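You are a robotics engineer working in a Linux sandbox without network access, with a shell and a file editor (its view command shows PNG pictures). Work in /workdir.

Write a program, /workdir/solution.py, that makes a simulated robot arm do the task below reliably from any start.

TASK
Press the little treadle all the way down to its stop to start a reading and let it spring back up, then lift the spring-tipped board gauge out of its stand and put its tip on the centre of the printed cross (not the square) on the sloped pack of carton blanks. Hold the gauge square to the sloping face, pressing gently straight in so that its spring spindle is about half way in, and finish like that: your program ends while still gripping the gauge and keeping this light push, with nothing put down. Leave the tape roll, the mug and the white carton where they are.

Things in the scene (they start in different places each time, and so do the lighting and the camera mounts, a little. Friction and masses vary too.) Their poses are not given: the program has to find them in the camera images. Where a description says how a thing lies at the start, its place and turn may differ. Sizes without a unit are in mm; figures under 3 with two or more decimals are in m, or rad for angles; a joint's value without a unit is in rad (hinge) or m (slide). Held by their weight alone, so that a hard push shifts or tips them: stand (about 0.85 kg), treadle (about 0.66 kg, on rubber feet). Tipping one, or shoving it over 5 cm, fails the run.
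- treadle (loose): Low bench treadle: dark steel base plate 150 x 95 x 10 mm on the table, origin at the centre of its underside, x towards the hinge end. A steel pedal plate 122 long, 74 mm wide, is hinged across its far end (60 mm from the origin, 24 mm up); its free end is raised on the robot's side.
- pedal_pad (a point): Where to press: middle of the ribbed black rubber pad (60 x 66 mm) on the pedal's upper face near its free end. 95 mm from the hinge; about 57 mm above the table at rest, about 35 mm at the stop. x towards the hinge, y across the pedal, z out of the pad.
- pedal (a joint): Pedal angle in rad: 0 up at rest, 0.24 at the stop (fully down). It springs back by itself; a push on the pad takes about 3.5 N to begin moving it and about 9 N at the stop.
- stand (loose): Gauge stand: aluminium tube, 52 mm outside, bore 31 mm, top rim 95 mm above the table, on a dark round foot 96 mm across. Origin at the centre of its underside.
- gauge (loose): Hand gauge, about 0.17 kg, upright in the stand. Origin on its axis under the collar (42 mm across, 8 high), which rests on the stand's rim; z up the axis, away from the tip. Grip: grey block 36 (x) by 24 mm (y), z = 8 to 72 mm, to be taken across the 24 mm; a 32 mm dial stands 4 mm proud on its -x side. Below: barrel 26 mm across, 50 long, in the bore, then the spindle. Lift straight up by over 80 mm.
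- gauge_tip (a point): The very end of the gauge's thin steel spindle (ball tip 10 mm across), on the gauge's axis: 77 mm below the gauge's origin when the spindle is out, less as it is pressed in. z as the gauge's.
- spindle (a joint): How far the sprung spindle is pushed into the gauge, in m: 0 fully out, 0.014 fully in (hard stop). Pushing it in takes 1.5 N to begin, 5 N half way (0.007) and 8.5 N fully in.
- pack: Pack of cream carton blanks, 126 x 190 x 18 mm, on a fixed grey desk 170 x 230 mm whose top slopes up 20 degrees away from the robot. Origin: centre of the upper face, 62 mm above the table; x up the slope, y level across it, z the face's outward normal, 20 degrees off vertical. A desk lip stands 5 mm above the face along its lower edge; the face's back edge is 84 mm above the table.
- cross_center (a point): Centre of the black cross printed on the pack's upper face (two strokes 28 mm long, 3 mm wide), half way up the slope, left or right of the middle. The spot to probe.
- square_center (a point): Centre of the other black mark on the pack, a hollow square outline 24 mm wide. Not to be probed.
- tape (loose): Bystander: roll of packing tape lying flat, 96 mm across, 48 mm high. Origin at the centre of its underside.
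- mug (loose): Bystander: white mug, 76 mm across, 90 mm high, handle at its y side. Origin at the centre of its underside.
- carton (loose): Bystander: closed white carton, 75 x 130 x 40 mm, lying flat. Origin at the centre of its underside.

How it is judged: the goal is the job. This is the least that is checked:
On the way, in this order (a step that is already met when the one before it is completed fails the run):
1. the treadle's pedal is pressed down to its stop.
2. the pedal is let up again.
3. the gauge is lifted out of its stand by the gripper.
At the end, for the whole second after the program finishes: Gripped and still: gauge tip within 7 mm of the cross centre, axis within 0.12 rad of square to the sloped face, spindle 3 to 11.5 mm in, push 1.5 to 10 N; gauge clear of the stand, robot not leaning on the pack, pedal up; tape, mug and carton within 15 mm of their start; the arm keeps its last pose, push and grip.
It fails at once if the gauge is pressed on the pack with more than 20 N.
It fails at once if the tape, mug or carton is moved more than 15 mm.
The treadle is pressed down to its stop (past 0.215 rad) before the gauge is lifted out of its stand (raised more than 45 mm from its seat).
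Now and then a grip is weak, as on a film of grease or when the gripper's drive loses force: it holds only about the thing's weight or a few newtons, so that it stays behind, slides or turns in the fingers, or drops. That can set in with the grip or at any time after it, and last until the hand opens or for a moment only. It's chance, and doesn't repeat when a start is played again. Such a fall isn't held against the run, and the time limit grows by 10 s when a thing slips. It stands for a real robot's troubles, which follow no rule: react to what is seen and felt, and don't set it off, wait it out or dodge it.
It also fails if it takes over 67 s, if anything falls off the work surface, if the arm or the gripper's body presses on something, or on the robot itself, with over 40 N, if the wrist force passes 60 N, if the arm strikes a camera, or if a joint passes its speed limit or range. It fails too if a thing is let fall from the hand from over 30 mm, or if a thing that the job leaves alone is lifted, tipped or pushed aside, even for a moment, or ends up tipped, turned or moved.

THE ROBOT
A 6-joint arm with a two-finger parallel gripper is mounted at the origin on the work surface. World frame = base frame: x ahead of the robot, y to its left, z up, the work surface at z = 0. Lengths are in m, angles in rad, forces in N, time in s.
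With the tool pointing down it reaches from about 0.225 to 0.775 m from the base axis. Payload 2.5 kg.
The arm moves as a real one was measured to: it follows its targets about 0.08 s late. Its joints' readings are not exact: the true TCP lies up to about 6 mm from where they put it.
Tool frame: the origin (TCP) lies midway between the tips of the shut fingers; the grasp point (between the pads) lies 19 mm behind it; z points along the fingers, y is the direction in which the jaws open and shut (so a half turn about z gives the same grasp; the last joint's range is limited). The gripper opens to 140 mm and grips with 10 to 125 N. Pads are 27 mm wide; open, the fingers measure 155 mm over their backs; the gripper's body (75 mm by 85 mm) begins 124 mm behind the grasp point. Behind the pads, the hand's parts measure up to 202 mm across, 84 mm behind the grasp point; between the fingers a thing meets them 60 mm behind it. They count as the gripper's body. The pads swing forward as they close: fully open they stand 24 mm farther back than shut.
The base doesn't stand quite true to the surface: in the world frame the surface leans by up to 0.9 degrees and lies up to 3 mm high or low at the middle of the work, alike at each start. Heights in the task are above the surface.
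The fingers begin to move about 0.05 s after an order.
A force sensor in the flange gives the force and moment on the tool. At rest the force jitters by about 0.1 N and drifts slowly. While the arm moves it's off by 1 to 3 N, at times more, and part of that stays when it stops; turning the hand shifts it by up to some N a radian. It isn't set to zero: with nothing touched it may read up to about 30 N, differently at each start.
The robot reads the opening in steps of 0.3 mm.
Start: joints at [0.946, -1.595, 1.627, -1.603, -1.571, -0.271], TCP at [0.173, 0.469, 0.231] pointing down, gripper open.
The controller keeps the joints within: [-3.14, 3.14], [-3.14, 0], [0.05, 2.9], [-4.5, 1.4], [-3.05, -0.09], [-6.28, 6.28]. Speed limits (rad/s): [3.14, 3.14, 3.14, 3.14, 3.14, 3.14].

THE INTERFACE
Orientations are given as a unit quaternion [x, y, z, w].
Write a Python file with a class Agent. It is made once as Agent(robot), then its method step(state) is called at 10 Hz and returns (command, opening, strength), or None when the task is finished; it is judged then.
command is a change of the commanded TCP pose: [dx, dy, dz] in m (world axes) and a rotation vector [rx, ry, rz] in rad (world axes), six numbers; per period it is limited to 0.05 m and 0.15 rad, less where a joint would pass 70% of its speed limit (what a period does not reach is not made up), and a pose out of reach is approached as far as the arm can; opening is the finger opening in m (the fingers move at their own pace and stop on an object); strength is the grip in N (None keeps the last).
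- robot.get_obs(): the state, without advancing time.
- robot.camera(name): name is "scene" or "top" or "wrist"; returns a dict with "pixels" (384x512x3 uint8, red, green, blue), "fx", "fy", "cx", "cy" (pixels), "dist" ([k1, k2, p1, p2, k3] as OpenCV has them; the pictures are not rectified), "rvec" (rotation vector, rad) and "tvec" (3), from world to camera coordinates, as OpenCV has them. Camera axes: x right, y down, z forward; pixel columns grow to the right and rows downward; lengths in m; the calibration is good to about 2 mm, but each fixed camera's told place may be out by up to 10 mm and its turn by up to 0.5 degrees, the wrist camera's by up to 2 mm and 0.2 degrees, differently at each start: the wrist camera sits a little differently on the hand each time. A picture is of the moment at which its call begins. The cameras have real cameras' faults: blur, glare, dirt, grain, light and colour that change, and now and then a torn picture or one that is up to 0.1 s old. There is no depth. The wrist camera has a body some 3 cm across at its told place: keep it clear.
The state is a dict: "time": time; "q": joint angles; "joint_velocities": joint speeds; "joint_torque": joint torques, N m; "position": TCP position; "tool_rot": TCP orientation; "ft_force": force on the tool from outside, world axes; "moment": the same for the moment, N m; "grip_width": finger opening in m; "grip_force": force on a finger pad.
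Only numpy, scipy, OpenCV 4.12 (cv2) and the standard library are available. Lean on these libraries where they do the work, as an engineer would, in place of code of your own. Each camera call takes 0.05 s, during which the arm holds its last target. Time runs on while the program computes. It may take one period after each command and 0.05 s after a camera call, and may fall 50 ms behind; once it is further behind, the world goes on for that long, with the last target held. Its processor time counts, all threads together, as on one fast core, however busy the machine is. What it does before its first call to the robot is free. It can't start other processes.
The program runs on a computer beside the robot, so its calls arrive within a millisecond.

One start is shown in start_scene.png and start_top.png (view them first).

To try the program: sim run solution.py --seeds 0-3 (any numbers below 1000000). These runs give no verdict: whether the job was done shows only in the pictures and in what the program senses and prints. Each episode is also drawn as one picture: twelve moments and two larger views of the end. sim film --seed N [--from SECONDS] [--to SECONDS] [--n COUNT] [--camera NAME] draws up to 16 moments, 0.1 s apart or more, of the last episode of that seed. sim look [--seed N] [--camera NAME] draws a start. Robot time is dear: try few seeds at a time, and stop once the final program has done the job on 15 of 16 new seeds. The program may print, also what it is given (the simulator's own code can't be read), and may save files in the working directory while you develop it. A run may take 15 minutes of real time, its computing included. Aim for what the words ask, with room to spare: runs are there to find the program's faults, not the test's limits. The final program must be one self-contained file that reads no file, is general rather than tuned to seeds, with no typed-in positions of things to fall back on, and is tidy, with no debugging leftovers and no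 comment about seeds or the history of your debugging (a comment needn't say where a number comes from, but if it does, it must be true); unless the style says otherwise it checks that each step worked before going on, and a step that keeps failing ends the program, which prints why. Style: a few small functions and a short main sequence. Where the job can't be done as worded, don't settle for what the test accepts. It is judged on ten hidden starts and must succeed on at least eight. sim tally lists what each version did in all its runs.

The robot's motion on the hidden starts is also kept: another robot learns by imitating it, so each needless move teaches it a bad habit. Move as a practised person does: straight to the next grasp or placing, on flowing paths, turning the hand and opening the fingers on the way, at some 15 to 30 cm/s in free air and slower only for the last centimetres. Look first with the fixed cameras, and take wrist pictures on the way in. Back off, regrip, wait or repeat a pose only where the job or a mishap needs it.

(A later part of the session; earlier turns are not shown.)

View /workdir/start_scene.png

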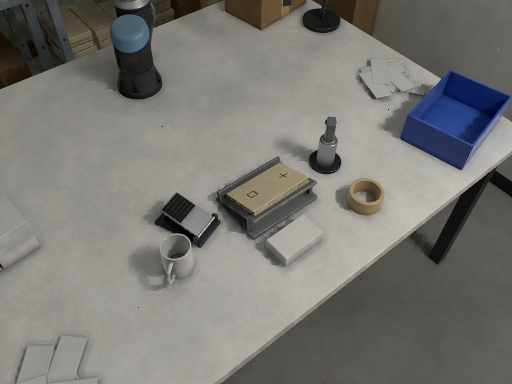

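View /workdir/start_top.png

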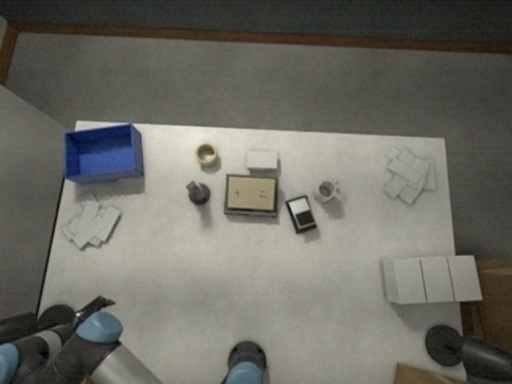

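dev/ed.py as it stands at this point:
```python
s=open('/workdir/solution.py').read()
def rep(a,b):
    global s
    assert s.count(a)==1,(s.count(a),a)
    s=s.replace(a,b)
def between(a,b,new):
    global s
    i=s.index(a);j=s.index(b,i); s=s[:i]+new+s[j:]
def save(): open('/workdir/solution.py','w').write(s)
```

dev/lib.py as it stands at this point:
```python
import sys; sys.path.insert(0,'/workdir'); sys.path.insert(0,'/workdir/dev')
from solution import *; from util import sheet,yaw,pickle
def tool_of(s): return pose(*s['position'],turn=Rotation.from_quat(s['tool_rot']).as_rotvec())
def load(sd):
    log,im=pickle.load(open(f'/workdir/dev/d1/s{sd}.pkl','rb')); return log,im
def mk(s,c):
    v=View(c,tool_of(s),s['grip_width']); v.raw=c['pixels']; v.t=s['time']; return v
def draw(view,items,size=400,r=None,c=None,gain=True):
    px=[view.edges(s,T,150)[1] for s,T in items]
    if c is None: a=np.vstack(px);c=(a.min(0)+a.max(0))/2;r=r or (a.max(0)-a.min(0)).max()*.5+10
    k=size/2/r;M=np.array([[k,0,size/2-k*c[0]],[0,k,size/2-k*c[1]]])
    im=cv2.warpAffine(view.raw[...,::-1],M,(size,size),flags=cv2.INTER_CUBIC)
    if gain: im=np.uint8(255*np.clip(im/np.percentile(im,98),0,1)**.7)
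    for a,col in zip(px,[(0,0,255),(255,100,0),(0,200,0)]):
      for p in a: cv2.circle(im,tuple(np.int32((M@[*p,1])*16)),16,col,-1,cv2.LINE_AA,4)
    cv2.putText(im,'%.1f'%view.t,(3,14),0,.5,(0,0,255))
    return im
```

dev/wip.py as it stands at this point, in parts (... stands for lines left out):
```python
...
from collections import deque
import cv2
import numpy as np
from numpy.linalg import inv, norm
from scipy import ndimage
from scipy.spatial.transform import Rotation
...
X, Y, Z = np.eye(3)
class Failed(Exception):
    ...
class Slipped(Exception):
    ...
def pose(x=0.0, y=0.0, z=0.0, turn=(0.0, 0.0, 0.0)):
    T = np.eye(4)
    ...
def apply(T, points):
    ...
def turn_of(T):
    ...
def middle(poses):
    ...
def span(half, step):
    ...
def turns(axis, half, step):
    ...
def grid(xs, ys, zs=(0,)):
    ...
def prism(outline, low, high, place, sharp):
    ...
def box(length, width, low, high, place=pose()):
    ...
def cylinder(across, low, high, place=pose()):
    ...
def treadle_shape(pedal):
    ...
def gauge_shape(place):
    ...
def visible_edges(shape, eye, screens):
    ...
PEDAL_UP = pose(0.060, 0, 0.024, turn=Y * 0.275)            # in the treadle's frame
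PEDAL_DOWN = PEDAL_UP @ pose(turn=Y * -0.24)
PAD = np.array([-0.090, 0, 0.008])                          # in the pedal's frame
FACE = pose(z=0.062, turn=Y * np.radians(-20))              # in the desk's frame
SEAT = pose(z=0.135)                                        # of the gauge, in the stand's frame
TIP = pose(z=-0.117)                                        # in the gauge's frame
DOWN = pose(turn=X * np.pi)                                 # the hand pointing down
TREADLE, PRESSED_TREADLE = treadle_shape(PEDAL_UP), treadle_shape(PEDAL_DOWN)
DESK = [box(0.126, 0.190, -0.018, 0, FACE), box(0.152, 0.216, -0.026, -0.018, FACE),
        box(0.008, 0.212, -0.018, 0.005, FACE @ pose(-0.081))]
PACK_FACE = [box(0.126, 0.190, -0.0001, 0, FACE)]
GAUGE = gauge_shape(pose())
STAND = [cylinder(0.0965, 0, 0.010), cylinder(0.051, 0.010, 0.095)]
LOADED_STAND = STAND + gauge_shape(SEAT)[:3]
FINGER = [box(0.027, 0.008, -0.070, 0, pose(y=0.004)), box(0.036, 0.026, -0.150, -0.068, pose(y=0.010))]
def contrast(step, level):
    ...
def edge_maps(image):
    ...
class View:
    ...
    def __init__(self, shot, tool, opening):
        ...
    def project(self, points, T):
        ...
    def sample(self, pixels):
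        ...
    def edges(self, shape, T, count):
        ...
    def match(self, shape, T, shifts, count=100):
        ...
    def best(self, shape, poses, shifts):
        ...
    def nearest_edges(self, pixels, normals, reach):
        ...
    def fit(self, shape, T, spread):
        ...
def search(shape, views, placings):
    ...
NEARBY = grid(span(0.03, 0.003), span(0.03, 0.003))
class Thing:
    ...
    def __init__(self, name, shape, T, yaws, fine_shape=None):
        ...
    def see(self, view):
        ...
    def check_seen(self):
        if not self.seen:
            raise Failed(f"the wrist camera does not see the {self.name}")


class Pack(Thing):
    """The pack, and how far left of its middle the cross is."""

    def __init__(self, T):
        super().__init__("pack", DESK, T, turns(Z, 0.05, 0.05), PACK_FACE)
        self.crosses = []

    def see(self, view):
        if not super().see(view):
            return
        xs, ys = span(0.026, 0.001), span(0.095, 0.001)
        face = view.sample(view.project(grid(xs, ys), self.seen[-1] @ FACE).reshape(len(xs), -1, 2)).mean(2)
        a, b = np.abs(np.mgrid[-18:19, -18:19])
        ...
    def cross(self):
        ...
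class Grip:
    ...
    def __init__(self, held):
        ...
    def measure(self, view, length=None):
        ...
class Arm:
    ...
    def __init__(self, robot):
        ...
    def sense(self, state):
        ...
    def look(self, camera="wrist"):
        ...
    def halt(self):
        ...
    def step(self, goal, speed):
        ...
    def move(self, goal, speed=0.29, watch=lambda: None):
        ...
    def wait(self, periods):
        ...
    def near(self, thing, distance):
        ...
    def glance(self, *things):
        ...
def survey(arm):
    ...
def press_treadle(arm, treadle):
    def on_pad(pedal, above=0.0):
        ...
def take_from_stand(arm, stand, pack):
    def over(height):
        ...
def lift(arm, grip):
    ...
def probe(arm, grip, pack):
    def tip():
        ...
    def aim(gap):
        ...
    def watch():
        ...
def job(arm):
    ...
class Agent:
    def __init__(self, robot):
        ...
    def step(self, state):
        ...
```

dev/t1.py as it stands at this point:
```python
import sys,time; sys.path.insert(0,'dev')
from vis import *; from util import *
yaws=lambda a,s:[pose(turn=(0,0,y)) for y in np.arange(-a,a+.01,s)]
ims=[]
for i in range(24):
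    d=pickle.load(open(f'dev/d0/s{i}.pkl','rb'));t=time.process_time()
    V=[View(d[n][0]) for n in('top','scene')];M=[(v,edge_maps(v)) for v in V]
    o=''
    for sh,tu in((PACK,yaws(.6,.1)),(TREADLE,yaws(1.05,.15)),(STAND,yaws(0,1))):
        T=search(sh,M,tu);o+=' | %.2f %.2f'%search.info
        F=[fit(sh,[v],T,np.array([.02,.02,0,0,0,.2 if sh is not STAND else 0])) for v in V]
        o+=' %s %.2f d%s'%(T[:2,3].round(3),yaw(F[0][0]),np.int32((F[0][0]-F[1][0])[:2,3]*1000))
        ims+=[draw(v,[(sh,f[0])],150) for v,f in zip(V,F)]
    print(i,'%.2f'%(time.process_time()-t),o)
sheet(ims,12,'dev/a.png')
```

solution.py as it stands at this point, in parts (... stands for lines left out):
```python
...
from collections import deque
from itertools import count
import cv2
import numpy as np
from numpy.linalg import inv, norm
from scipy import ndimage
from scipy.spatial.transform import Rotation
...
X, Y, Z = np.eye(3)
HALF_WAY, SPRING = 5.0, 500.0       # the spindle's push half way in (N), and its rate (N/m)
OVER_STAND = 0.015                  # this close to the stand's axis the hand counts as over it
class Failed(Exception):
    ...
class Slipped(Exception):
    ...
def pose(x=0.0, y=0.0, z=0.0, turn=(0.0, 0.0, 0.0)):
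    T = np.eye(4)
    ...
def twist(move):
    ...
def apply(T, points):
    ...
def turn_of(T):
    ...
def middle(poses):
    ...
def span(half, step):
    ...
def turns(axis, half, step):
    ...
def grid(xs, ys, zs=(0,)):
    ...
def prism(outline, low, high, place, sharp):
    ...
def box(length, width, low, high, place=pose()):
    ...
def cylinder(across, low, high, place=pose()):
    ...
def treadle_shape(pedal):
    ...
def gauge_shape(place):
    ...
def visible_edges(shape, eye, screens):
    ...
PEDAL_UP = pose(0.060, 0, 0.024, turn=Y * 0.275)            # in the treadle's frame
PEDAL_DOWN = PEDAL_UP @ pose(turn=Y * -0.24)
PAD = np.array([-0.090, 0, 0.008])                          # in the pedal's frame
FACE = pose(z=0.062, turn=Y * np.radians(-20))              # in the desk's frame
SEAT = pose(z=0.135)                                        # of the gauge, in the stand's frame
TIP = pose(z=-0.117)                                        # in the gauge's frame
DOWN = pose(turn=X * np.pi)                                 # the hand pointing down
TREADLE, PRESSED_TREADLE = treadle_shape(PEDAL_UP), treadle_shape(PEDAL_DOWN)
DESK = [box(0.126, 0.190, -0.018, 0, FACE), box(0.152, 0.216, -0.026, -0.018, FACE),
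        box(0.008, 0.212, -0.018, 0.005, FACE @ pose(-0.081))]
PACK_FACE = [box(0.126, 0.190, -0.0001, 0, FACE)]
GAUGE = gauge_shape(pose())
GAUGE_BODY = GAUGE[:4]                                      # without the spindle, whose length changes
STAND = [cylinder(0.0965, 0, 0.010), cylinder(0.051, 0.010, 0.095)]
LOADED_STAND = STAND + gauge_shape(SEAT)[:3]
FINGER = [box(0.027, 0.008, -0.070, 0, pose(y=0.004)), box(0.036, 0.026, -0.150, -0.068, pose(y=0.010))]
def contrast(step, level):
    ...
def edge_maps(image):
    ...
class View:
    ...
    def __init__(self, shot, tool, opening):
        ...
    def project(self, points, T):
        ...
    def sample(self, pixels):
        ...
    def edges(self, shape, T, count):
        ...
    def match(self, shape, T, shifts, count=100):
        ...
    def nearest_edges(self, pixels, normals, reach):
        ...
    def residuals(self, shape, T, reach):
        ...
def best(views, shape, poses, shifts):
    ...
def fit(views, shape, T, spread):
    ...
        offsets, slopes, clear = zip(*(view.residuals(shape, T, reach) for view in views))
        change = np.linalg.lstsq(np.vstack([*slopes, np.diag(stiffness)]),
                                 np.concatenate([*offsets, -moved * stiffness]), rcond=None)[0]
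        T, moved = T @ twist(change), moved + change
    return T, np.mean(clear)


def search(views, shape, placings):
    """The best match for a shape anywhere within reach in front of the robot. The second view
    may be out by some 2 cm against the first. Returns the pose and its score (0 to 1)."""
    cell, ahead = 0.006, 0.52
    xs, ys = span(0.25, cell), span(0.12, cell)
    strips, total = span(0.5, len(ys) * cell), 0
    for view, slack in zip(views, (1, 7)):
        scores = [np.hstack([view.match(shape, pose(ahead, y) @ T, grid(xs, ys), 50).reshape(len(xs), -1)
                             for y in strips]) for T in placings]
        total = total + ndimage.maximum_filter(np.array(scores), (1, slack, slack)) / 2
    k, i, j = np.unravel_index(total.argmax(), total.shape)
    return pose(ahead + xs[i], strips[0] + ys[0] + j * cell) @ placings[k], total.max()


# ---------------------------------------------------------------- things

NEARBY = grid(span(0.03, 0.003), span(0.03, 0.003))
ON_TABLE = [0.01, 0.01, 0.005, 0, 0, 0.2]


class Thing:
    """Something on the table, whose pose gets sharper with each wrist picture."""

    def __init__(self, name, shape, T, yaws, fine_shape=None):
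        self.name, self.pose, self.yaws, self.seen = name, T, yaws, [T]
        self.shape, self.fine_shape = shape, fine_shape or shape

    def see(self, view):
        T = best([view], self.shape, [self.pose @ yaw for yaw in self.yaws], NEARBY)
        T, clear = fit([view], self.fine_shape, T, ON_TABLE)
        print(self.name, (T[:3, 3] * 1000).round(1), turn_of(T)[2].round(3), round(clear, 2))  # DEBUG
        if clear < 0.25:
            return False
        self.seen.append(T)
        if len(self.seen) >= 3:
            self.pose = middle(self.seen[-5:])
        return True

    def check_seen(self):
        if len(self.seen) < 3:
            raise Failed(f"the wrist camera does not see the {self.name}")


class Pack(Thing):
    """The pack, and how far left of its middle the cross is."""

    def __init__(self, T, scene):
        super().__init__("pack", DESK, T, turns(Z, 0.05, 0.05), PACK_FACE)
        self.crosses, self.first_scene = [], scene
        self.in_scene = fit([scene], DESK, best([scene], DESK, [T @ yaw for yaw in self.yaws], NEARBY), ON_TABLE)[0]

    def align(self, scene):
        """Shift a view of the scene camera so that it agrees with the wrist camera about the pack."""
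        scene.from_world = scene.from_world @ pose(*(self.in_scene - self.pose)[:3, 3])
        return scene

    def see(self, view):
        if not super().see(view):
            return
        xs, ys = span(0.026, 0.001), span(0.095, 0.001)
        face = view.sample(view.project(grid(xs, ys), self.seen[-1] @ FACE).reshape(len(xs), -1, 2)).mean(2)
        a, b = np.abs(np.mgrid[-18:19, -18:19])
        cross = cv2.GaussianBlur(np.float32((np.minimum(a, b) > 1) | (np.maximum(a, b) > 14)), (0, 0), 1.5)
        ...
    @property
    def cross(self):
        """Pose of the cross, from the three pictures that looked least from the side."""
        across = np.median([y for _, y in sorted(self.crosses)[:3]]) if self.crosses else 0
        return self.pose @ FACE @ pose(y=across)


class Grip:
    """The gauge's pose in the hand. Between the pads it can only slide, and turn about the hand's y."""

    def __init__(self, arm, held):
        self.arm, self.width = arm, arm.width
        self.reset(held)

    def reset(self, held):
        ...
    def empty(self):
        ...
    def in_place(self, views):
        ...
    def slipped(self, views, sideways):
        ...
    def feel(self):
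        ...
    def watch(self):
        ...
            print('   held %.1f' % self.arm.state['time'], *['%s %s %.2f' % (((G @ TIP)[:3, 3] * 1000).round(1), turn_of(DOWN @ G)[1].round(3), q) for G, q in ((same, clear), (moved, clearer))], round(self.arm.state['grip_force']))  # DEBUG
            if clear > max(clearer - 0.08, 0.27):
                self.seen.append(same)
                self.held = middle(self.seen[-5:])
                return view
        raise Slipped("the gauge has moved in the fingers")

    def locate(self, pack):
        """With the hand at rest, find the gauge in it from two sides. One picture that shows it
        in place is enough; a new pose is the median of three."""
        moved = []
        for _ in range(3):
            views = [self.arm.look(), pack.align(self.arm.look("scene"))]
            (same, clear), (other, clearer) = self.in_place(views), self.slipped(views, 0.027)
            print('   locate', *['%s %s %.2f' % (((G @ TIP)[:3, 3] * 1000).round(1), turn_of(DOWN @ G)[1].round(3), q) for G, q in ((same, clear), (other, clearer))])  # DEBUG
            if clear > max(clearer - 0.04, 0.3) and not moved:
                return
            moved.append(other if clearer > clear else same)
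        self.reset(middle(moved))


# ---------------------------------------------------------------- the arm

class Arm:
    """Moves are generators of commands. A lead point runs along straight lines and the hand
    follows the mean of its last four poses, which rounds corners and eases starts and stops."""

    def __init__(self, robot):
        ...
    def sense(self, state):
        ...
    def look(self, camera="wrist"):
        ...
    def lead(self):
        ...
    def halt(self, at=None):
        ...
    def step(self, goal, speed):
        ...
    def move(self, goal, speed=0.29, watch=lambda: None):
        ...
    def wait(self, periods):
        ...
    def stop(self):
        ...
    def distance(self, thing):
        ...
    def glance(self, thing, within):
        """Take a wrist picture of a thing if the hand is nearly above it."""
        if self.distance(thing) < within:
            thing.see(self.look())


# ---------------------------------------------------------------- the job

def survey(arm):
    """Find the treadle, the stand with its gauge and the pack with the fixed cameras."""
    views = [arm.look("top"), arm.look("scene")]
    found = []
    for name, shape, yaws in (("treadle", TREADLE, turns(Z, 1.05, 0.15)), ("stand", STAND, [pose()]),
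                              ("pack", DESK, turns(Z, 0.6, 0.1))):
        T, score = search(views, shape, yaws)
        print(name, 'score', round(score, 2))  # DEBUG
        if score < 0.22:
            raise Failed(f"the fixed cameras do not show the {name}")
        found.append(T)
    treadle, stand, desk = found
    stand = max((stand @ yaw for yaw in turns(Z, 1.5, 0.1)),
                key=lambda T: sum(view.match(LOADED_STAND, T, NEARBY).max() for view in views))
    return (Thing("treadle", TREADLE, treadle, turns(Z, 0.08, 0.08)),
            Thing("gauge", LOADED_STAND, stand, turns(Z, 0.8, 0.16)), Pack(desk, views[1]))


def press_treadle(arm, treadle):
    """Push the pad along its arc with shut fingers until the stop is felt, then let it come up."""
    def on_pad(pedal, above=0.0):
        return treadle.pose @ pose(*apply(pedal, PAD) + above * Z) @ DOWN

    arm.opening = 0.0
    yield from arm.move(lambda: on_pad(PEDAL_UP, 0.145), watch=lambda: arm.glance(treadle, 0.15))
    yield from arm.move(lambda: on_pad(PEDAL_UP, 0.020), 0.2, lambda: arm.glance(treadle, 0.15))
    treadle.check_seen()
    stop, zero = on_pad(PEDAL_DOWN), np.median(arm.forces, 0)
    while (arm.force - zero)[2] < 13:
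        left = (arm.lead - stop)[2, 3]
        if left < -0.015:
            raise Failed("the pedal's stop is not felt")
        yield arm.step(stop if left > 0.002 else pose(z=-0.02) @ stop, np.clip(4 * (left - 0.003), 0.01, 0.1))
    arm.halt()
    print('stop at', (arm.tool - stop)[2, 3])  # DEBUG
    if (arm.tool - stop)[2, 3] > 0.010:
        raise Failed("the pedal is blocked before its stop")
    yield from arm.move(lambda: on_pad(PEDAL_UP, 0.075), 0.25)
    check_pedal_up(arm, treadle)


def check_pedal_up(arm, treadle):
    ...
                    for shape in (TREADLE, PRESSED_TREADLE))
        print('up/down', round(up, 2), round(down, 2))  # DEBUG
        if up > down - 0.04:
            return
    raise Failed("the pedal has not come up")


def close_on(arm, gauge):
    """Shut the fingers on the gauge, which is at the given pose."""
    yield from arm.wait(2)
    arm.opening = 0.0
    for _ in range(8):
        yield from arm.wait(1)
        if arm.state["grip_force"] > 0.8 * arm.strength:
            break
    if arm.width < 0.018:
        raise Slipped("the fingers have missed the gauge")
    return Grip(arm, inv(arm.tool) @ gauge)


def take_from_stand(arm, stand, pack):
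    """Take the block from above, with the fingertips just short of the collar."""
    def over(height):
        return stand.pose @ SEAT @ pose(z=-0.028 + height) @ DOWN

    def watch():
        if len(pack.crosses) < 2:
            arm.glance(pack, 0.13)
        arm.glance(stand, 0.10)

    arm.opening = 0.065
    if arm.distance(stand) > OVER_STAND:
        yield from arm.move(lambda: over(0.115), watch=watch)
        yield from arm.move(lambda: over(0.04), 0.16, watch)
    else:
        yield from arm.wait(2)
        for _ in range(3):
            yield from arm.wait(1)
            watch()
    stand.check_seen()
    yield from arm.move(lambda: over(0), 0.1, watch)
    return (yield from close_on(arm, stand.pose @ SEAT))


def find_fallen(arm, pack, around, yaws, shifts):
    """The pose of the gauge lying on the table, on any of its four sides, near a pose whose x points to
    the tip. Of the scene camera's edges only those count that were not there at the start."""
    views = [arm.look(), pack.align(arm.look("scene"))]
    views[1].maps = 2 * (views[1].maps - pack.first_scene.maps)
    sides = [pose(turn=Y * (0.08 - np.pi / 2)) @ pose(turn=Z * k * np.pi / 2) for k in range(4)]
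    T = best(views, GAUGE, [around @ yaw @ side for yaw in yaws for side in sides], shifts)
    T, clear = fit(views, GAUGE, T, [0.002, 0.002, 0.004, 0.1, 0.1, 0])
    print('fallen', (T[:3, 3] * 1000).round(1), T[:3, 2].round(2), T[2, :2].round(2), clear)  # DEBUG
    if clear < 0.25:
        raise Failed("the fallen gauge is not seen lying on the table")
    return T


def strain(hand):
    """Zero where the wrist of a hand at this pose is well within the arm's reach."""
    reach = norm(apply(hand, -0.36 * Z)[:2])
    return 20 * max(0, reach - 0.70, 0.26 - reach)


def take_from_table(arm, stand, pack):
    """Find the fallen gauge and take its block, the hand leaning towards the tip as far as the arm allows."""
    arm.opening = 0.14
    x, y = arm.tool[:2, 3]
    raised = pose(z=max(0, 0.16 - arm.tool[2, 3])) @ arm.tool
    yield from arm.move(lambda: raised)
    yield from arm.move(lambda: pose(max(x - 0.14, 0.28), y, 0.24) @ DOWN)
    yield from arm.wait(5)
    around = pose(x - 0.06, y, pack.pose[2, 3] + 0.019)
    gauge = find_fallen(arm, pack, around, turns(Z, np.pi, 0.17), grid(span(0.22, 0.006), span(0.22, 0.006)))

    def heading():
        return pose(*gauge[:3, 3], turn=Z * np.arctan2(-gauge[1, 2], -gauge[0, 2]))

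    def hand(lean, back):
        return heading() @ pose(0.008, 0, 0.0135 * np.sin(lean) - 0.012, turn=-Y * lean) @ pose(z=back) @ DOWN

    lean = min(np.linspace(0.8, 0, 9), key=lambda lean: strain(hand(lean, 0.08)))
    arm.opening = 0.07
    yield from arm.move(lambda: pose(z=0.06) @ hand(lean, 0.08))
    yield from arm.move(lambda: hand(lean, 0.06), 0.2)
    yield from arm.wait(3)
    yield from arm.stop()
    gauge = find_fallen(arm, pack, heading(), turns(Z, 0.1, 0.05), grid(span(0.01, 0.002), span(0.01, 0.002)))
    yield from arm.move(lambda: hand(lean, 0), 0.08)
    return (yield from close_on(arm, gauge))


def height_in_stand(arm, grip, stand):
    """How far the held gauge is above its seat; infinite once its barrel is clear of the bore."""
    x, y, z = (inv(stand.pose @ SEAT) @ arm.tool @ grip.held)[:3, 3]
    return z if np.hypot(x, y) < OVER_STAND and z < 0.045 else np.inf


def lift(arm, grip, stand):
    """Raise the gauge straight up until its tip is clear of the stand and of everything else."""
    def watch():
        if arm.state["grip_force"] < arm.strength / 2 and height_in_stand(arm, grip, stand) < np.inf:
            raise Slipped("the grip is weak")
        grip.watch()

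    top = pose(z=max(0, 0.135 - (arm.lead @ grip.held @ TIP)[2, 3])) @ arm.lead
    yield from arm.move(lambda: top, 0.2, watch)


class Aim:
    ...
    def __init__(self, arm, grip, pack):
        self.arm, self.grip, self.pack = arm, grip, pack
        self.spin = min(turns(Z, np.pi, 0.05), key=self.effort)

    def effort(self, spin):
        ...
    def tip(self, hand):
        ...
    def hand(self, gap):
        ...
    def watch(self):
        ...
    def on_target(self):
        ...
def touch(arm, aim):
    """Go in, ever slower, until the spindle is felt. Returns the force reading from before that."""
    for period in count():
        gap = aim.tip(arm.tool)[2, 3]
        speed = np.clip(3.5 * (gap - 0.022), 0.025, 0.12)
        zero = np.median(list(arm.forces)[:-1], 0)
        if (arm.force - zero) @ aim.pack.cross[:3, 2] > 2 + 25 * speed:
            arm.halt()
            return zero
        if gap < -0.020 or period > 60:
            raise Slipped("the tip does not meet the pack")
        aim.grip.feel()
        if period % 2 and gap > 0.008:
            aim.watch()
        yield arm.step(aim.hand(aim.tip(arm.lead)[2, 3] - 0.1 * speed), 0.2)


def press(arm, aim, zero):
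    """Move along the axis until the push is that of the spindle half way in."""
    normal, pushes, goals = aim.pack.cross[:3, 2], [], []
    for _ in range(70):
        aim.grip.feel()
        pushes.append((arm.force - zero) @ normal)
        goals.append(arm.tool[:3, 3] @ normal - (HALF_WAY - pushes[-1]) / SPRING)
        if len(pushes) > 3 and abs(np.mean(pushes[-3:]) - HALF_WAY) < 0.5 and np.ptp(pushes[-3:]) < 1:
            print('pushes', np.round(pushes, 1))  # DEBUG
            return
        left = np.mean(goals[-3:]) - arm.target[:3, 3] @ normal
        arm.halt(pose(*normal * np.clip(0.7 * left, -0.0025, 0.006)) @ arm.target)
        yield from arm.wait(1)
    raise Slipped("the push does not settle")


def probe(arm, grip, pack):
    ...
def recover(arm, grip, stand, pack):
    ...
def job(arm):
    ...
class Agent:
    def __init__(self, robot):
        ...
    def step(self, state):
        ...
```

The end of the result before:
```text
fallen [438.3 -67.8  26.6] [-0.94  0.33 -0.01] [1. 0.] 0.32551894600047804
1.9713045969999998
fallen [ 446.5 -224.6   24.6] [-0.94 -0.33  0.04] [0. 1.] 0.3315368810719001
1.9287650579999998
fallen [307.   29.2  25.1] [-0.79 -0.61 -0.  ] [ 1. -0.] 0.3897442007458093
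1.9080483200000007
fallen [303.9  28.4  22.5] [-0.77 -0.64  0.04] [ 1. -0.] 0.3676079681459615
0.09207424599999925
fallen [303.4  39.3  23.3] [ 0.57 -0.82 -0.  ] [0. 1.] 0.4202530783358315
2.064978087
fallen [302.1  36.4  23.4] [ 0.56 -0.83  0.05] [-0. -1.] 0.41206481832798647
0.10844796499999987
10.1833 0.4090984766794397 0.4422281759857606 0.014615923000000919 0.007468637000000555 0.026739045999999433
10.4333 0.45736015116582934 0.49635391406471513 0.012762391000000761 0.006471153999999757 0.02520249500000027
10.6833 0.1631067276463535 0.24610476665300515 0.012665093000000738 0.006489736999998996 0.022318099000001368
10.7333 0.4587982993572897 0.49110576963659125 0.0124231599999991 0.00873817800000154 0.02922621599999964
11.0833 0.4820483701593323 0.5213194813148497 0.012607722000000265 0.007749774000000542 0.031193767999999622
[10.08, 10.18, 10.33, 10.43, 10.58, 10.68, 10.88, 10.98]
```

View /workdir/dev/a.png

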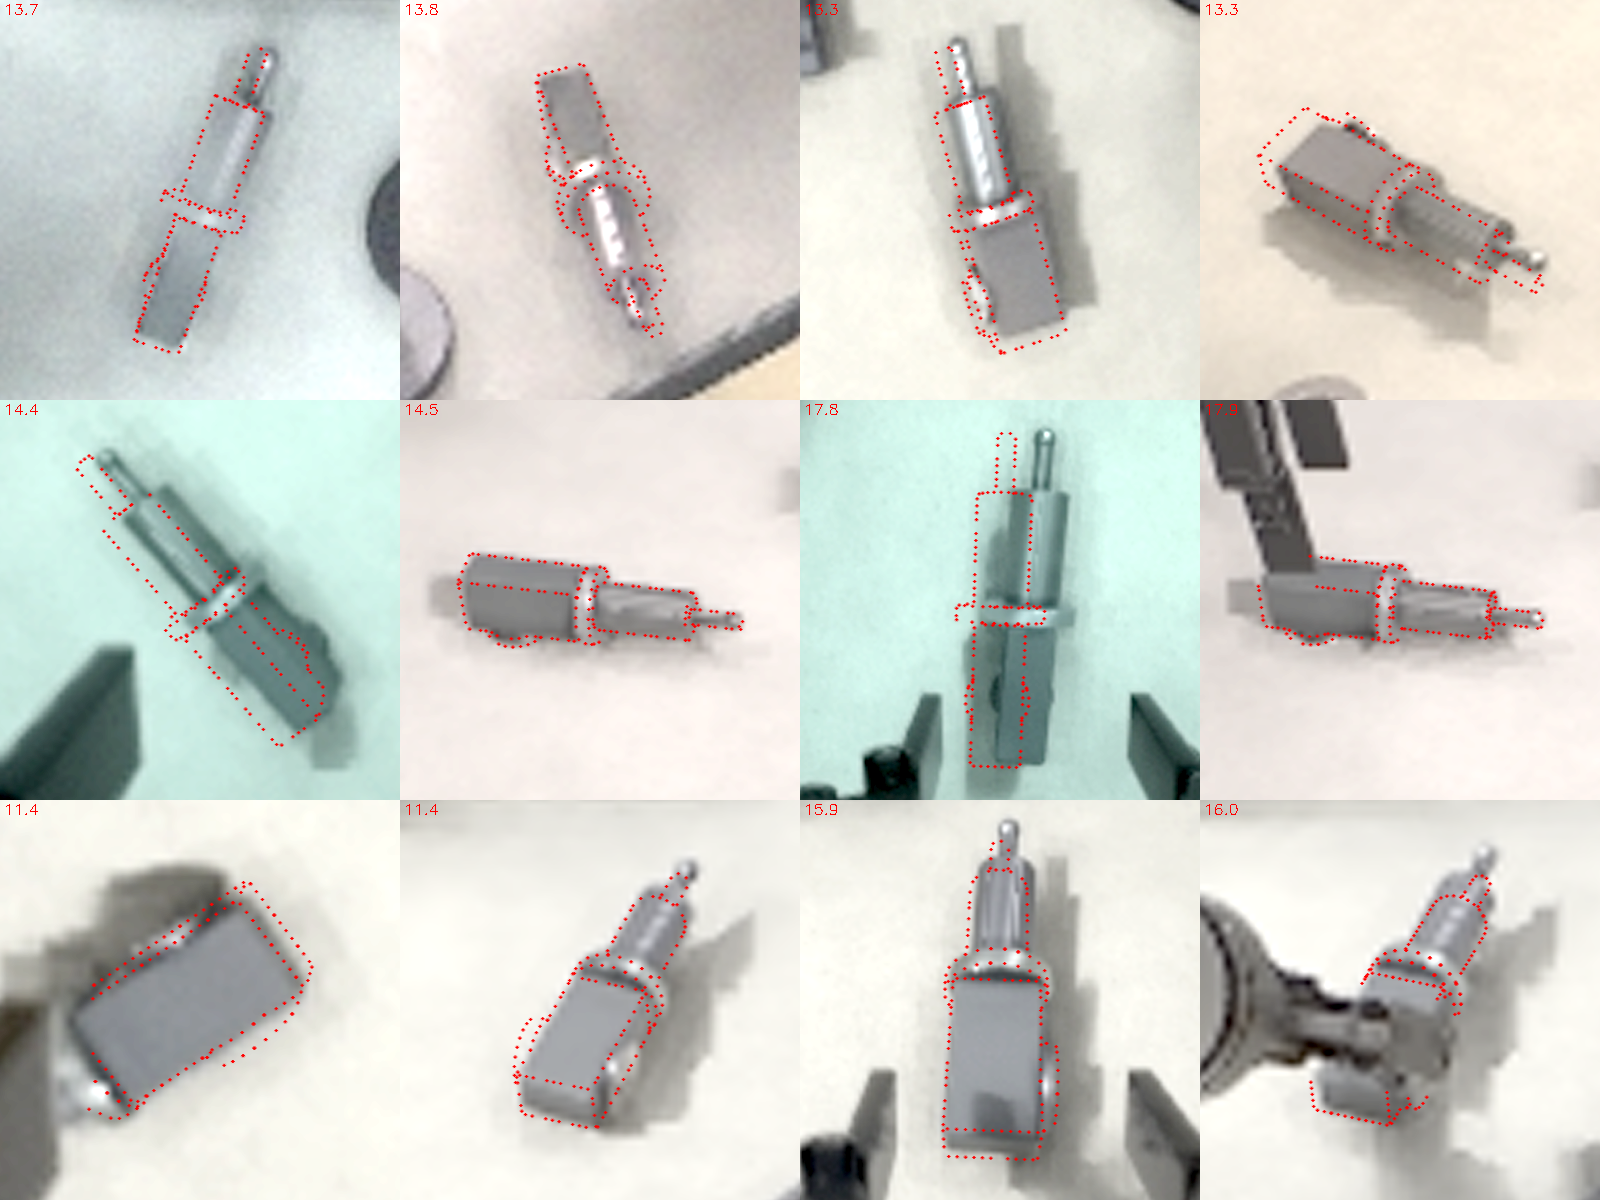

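```bash
cd /workdir/dev; python3 - <<'E'
from ed import *
between('''    def __init__(self, T, scene):''','''    def see(self, view):
        if not super''','''    def __init__(self, T):
        super().__init__("pack", DESK, T, turns(Z, 0.05, 0.05), PACK_FACE)
        self.crosses = []

''')
rep("NEARBY = grid(span(0.03, 0.003), span(0.03, 0.003))","NEARBY = grid(span(0.045, 0.003), span(0.045, 0.003))")
rep("class Grip:",'''class Table:
    """The treadle, the stand with its gauge and the pack, as first found with the fixed cameras."""

    def __init__(self, arm):
        views = [arm.look("top"), arm.look("scene")]
        self.first_edges = views[1].maps
        self.treadle = Thing("treadle", TREADLE, search(views, "treadle", TREADLE, turns(Z, 1.05, 0.15)), turns(Z, 0.08, 0.08))
        self.pack = Pack(search(views, "pack", DESK, turns(Z, 0.6, 0.1)))
        stand = search(views, "stand", STAND, [pose()])
        stand = max((stand @ yaw for yaw in turns(Z, 1.5, 0.1)),
                    key=lambda T: sum(view.match(LOADED_STAND, T, NEARBY).max() for view in views))
        self.stand = Thing("gauge", LOADED_STAND, stand, turns(Z, 0.8, 0.16))

    def both_views(self, arm):
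        """A wrist and a scene picture, the latter shifted to agree about the stand or the pack, whichever is nearer."""
        wrist, scene = arm.look(), arm.look("scene")
        thing, shape = min((self.stand, STAND), (self.pack, DESK), key=lambda pair: arm.distance(pair[0]))
        seen = fit([scene], shape, best([scene], shape, [thing.pose], NEARBY), [0.01, 0.01, 0, 0, 0, 0])[0]
        scene.from_world = scene.from_world @ pose(*(seen - thing.pose)[:3, 3])
        return [wrist, scene]


class Grip:''')
between("def search(","# ---------------------------------------------------------------- things",'''def search(views, name, shape, yaws):
    """Find a shape anywhere on the table ahead of the robot, in two views that may disagree by some 2 cm."""
    cell, ahead = 0.006, 0.52
    xs, ys = span(0.25, cell), span(0.12, cell)
    strips, total = span(0.5, len(ys) * cell), 0
    for view, slack in zip(views, (1, 9)):
        scores = [np.hstack([view.match(shape, pose(ahead, y) @ yaw, grid(xs, ys), 50).reshape(len(xs), -1)
                             for y in strips]) for yaw in yaws]
        total = total + ndimage.maximum_filter(np.array(scores), (1, slack, slack)) / 2
    k, i, j = np.unravel_index(total.argmax(), total.shape)
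    rest = total.max(0).copy(); rest[max(i - 10, 0):i + 10, max(j - 10, 0):j + 10] = 0; search.info = total.max(), rest.max()  # DEBUG
    if total.max() < 0.25:
        raise Failed(f"the fixed cameras do not show the {name}")
    return pose(ahead + xs[i], strips[0] + ys[0] + j * cell) @ yaws[k]


''')
between("    def locate(self","# ---------------------------------------------------------------- the arm",'''    def locate(self, table, margin):
        """With the hand at rest, find the gauge in it from two sides. The old pose stands unless
        another is clearer by margin; a new one is the median of three."""
        poses = []
        for _ in range(3):
            views = table.both_views(self.arm)
            (same, clear), (moved, clearer) = self.in_place(views), self.slipped(views, 0.027)
            print('   locate', *['%s %s %.2f' % (((G @ TIP)[:3, 3] * 1000).round(1), turn_of(DOWN @ G)[1].round(3), q) for G, q in ((same, clear), (moved, clearer))])  # DEBUG
            if clear > max(clearer - margin, 0.3) and not poses:
                return
            poses.append(moved if clearer > clear else same)
        self.reset(middle(poses))


''')
between("def survey","def press_treadle","")
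rep("on_pad(PEDAL_UP, 0.145)","on_pad(PEDAL_UP, 0.095)")
between("def close_on","def height_in_stand",'''def close_on(arm, gauge):
    """Shut the fingers on the gauge, which is at the given pose."""
    yield from arm.wait(2)
    arm.opening = 0.0
    for _ in range(8):
        before = arm.width
        yield from arm.wait(1)
        if arm.state["grip_force"] > 0.8 * arm.strength or abs(arm.width - before) < 0.001:
            break
    if arm.width < 0.018:
        raise Slipped("the fingers have missed the gauge")
    return Grip(arm, inv(arm.tool) @ gauge)


def take_from_stand(arm, table):
    """Take the block from above, with the fingertips just short of the collar."""
    def over(height):
        return table.stand.pose @ SEAT @ pose(z=-0.028 + height) @ DOWN

    def watch():
        if len(table.pack.crosses) < 2:
            arm.glance(table.pack, 0.13)
        arm.glance(table.stand, 0.10)

    arm.opening = 0.065
    if arm.distance(table.stand) > OVER_STAND:
        yield from arm.move(lambda: over(0.115), watch=watch)
        yield from arm.move(lambda: over(0.035), 0.19, watch)
    else:
        yield from arm.wait(2)
        for _ in range(3):
            yield from arm.wait(1)
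            watch()
    table.stand.check_seen()
    yield from arm.move(lambda: over(0), 0.1, watch)
    return (yield from close_on(arm, table.stand.pose @ SEAT))


def find_fallen(views, near, yaws, reach):
    """The gauge lying on any of its four sides near a level pose: as a level pose whose x points to
    the tip, and as it really lies."""
    sides = [pose(turn=-Y * (np.pi / 2 + 0.07)) @ pose(turn=Z * k * np.pi / 2) for k in range(4)]
    offsets = span(reach, min(0.006, reach / 8))
    T = best(views, GAUGE, [near @ yaw @ side for yaw in yaws for side in sides], grid(offsets, offsets))
    T, clear = fit(views, GAUGE, T, [0.001, 0.001, 0.004, 0.05, 0.05, 0])
    print('fallen', (T[:3, 3] * 1000).round(1), T[:3, 2].round(2), T[2, :2].round(2), clear)  # DEBUG
    if clear < 0.25:
        raise Failed("the fallen gauge is not seen lying on the table")
    return pose(*T[:2, 3], near[2, 3], turn=Z * np.arctan2(-T[1, 2], -T[0, 2])), T


def strain(hand):
    """Zero where the wrist of a hand at this pose is well within the arm's reach."""
    reach = norm(apply(hand, -0.36 * Z)[:2])
    return 20 * max(0, reach - 0.70, 0.26 - reach)


def take_from_table(arm, table):
    """Find the fallen gauge and take its block, the hand leaning towards the tip as far as the arm allows."""
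    def hand(lean, back):
        return spot @ pose(0.008, 0, 0.0135 * np.sin(lean) - 0.012, turn=-Y * lean) @ pose(z=back) @ DOWN

    arm.opening = 0.14
    x, y, z = arm.tool[:3, 3]
    raised = pose(z=max(0, 0.16 - z)) @ arm.tool
    yield from arm.move(lambda: raised)
    yield from arm.move(lambda: pose(max(x - 0.14, 0.28), y, 0.24) @ DOWN)
    yield from arm.wait(4)
    views = table.both_views(arm)
    views[1].maps = 2 * (views[1].maps - table.first_edges)         # only edges that are new
    spot, _ = find_fallen(views, pose(x - 0.06, y, table.pack.pose[2, 3] + 0.019), turns(Z, np.pi, 0.17), 0.24)

    lean = min(np.linspace(0.8, 0, 9), key=lambda lean: strain(hand(lean, 0.06)))
    arm.opening = 0.07
    yield from arm.move(lambda: pose(z=0.08) @ hand(lean, 0.06))
    yield from arm.move(lambda: hand(lean, 0.06), 0.2)
    yield from arm.wait(2)
    yield from arm.stop()
    spot, gauge = find_fallen([arm.look()], spot, turns(Z, 0.2, 0.05), 0.018)
    yield from arm.move(lambda: hand(lean, 0.04), 0.1)
    yield from arm.move(lambda: hand(lean, 0), 0.08)
    return (yield from close_on(arm, gauge))


''')
between("def probe","class Agent",'''def probe(arm, grip, table):
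    """Carry the gauge to the cross and press it on; back off and aim again if it is not on target."""
    aim = Aim(arm, grip, table.pack)
    yield from arm.move(lambda: aim.hand(0.055), watch=aim.watch)
    if not table.pack.crosses:
        raise Failed("the cross is not seen on the pack")
    for _ in range(4):
        zero = yield from touch(arm, aim)
        yield from press(arm, aim, zero)
        grip.locate(table, 0.05)
        print('final push', (arm.force - zero) @ aim.normal)  # DEBUG
        if aim.on_target():
            if abs((arm.force - zero) @ aim.normal - HALF_WAY) > 1:
                yield from press(arm, aim, zero)
            return
        yield from arm.stop()
        clear = pose(*0.025 * aim.normal) @ arm.target
        yield from arm.move(lambda: clear, 0.1)
        yield from arm.move(lambda: aim.hand(0.02), 0.1)
        yield from arm.wait(4)
    raise Failed("the gauge does not stay on the cross")


def recover(arm, grip, table):
    """Stop after a slip and see where the gauge is. Returns the grip to go on with, or else how to get one."""
    yield from arm.stop()
    if grip is None:
        return None, take_from_table
    if grip.empty:
        return None, take_from_stand if arm.distance(table.stand) < OVER_STAND else take_from_table
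    grip.locate(table, 0)
    height = height_in_stand(arm, grip, table.stand)
    print('height', height)  # DEBUG
    if height == np.inf:
        return grip, None
    seated = pose(z=-max(0, height - 0.006)) @ arm.target
    yield from arm.move(lambda: seated, 0.1)
    yield from arm.wait(3)
    return None, take_from_stand


def job(arm):
    table = Table(arm)
    yield from press_treadle(arm, table.treadle)
    grip, take = None, take_from_stand
    for _ in range(8):
        try:
            grip = grip or (yield from take(arm, table))
            yield from lift(arm, grip, table.stand)
            yield from probe(arm, grip, table)
            return
        except Slipped as mishap:
            print(f"At {arm.state['time']:.1f} s {mishap}.")
        grip, take = yield from recover(arm, grip, table)
    raise Failed("the gauge keeps slipping")


''')
rep("        self.arm, self.grip, self.pack = arm, grip, pack\n","        self.arm, self.grip, self.pack = arm, grip, pack\n        self.normal = pack.cross[:3, 2]\n")
rep("@ aim.pack.cross[:3, 2] > 2","@ aim.normal > 2")
rep("aim.pack.cross[:3, 2], [], []","aim.normal, [], []")
rep("lambda: top, 0.2,","lambda: top, 0.22,")
save()
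E
cd ..; cat > dev/t1.py <<'E'
from lib import *
rng=np.random.default_rng(0)
for i in range(24):
    d=pickle.load(open(f'dev/d0/s{i}.pkl','rb'));o='%2d'%i
    for sh,tu in((DESK,turns(Z,.6,.1)),(TREADLE,turns(Z,1.05,.15)),(STAND,[pose()])):
        Ts=[]
        for k in range(4):
            cs=[dict(d[n][k%2]) for n in('top','scene')]
            if k>1:
                c=cs[k%2];row=int(mk(d['st'],c).project(np.zeros((1,3)),Ts[0])[0,1])+rng.integers(-8,8);p=c['pixels'].copy();p[row:]=np.roll(p[row:],7*rng.choice([-1,1]),1);c['pixels']=p
            try: Ts.append(search([mk(d['st'],c) for c in cs],'x',sh,tu))
            except Failed: Ts.append(pose())
            o+=' %.2f/%.2f'%search.info
        o+=' d%s |'%[int(norm((T-Ts[0])[:2,3])*1000) for T in Ts[1:]]
    print(o)
E
python3 dev/t1.py
```

```text
 0 0.43/0.27 0.43/0.27 0.40/0.29 0.42/0.27 d[0, 18, 0] | 0.40/0.33 0.39/0.33 0.37/0.30 0.33/0.32 d[0, 24, 390] | 0.48/0.26 0.47/0.27 0.39/0.26 0.43/0.27 d[0, 18, 0] |
 1 0.43/0.30 0.43/0.30 0.43/0.29 0.41/0.28 d[0, 18, 0] | 0.49/0.32 0.49/0.32 0.42/0.32 0.45/0.29 d[0, 30, 0] | 0.41/0.27 0.41/0.27 0.38/0.26 0.34/0.27 d[0, 29, 0] |
 2 0.45/0.30 0.45/0.30 0.44/0.33 0.44/0.30 d[0, 11, 0] | 0.54/0.30 0.53/0.30 0.47/0.30 0.50/0.30 d[0, 0, 0] | 0.45/0.31 0.45/0.30 0.32/0.30 0.39/0.30 d[0, 12, 0] |
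 3 0.44/0.29 0.44/0.29 0.42/0.32 0.42/0.30 d[0, 18, 0] | 0.53/0.32 0.53/0.32 0.47/0.32 0.48/0.31 d[0, 30, 5] | 0.46/0.31 0.46/0.31 0.44/0.30 0.37/0.30 d[0, 30, 0] |
 4 0.44/0.28 0.44/0.28 0.39/0.29 0.44/0.28 d[0, 18, 0] | 0.54/0.26 0.54/0.26 0.46/0.27 0.51/0.26 d[0, 18, 0] | 0.40/0.28 0.40/0.28 0.33/0.28 0.39/0.28 d[0, 24, 0] |
 5 0.49/0.34 0.48/0.34 0.48/0.36 0.46/0.34 d[0, 0, 0] | 0.51/0.33 0.51/0.33 0.46/0.33 0.46/0.33 d[0, 18, 0] | 0.40/0.30 0.40/0.30 0.34/0.30 0.35/0.31 d[0, 30, 0] |
 6 0.49/0.32 0.49/0.32 0.47/0.31 0.47/0.29 d[0, 6, 0] | 0.52/0.26 0.52/0.26 0.50/0.27 0.47/0.26 d[6, 26, 8] | 0.45/0.32 0.45/0.32 0.34/0.32 0.42/0.32 d[0, 0, 0] |
 7 0.42/0.26 0.42/0.26 0.40/0.27 0.40/0.26 d[0, 6, 0] | 0.55/0.31 0.55/0.31 0.47/0.31 0.47/0.30 d[0, 18, 0] | 0.50/0.31 0.50/0.31 0.43/0.29 0.47/0.29 d[0, 30, 0] |
 8 0.47/0.31 0.47/0.31 0.44/0.34 0.44/0.31 d[0, 24, 0] | 0.56/0.33 0.55/0.33 0.50/0.31 0.44/0.32 d[0, 24, 6] | 0.50/0.30 0.50/0.30 0.43/0.29 0.43/0.30 d[0, 6, 0] |
 9 0.45/0.30 0.45/0.30 0.42/0.34 0.42/0.31 d[0, 6, 0] | 0.46/0.29 0.46/0.29 0.41/0.29 0.45/0.30 d[0, 6, 0] | 0.48/0.29 0.47/0.30 0.40/0.29 0.44/0.30 d[0, 29, 0] |
10 0.48/0.30 0.48/0.31 0.46/0.31 0.45/0.30 d[6, 0, 6] | 0.47/0.27 0.47/0.27 0.44/0.27 0.44/0.27 d[0, 0, 0] | 0.43/0.26 0.43/0.26 0.37/0.26 0.38/0.26 d[0, 8, 0] |
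11 0.44/0.30 0.44/0.30 0.41/0.30 0.42/0.27 d[6, 13, 6] | 0.51/0.29 0.51/0.27 0.45/0.25 0.45/0.26 d[0, 18, 0] | 0.37/0.27 0.34/0.27 0.31/0.27 0.29/0.27 d[6, 30, 6] |
12 0.42/0.28 0.42/0.28 0.39/0.29 0.41/0.27 d[0, 11, 0] | 0.53/0.34 0.53/0.34 0.47/0.29 0.44/0.28 d[0, 6, 8] | 0.44/0.28 0.44/0.28 0.42/0.28 0.40/0.28 d[0, 0, 0] |
13 0.47/0.35 0.47/0.36 0.44/0.34 0.46/0.35 d[0, 18, 0] | 0.50/0.34 0.50/0.34 0.43/0.34 0.41/0.33 d[0, 24, 0] | 0.51/0.28 0.52/0.28 0.43/0.28 0.43/0.28 d[0, 23, 0] |
14 0.42/0.26 0.42/0.26 0.38/0.28 0.39/0.27 d[0, 24, 0] | 0.53/0.30 0.53/0.30 0.47/0.30 0.47/0.30 d[0, 6, 0] | 0.52/0.31 0.52/0.31 0.45/0.31 0.46/0.31 d[0, 24, 0] |
15 0.49/0.29 0.49/0.29 0.44/0.29 0.46/0.28 d[0, 0, 0] | 0.50/0.31 0.50/0.31 0.43/0.28 0.43/0.31 d[0, 8, 0] | 0.42/0.27 0.42/0.27 0.37/0.25 0.35/0.27 d[0, 24, 0] |
16 0.42/0.28 0.42/0.28 0.40/0.30 0.40/0.27 d[0, 30, 0] | 0.52/0.32 0.52/0.32 0.43/0.29 0.43/0.29 d[0, 8, 0] | 0.43/0.27 0.43/0.27 0.40/0.27 0.35/0.27 d[0, 30, 0] |
17 0.48/0.35 0.48/0.35 0.45/0.36 0.44/0.31 d[0, 8, 0] | 0.48/0.32 0.48/0.32 0.47/0.32 0.40/0.31 d[0, 6, 0] | 0.42/0.28 0.42/0.28 0.37/0.28 0.36/0.28 d[0, 0, 0] |
18 0.43/0.29 0.43/0.29 0.41/0.30 0.41/0.29 d[0, 6, 0] | 0.48/0.28 0.48/0.28 0.43/0.26 0.45/0.29 d[0, 30, 0] | 0.45/0.27 0.45/0.28 0.38/0.26 0.42/0.28 d[0, 8, 0] |
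19 0.47/0.30 0.47/0.30 0.43/0.30 0.44/0.28 d[0, 13, 0] | 0.50/0.30 0.50/0.30 0.46/0.30 0.42/0.30 d[0, 6, 0] | 0.47/0.30 0.47/0.30 0.41/0.29 0.42/0.30 d[0, 30, 0] |
20 0.48/0.34 0.48/0.33 0.46/0.34 0.44/0.31 d[0, 24, 0] | 0.53/0.34 0.53/0.33 0.45/0.34 0.43/0.33 d[0, 0, 0] | 0.42/0.28 0.42/0.29 0.36/0.28 0.35/0.29 d[6, 8, 6] |
21 0.43/0.29 0.43/0.29 0.42/0.29 0.42/0.30 d[0, 24, 0] | 0.52/0.30 0.52/0.30 0.45/0.28 0.46/0.29 d[0, 18, 0] | 0.39/0.30 0.39/0.30 0.32/0.30 0.38/0.29 d[0, 30, 0] |
22 0.38/0.25 0.38/0.25 0.36/0.25 0.37/0.24 d[0, 0, 0] | 0.47/0.29 0.46/0.29 0.43/0.28 0.42/0.29 d[0, 21, 0] | 0.45/0.29 0.45/0.29 0.35/0.26 0.42/0.29 d[8, 13, 8] |
23 0.42/0.28 0.42/0.28 0.39/0.28 0.42/0.26 d[0, 12, 0] | 0.53/0.29 0.53/0.29 0.45/0.29 0.46/0.29 d[0, 21, 0] | 0.49/0.28 0.49/0.28 0.35/0.27 0.46/0.28 d[0, 6, 0] |
```

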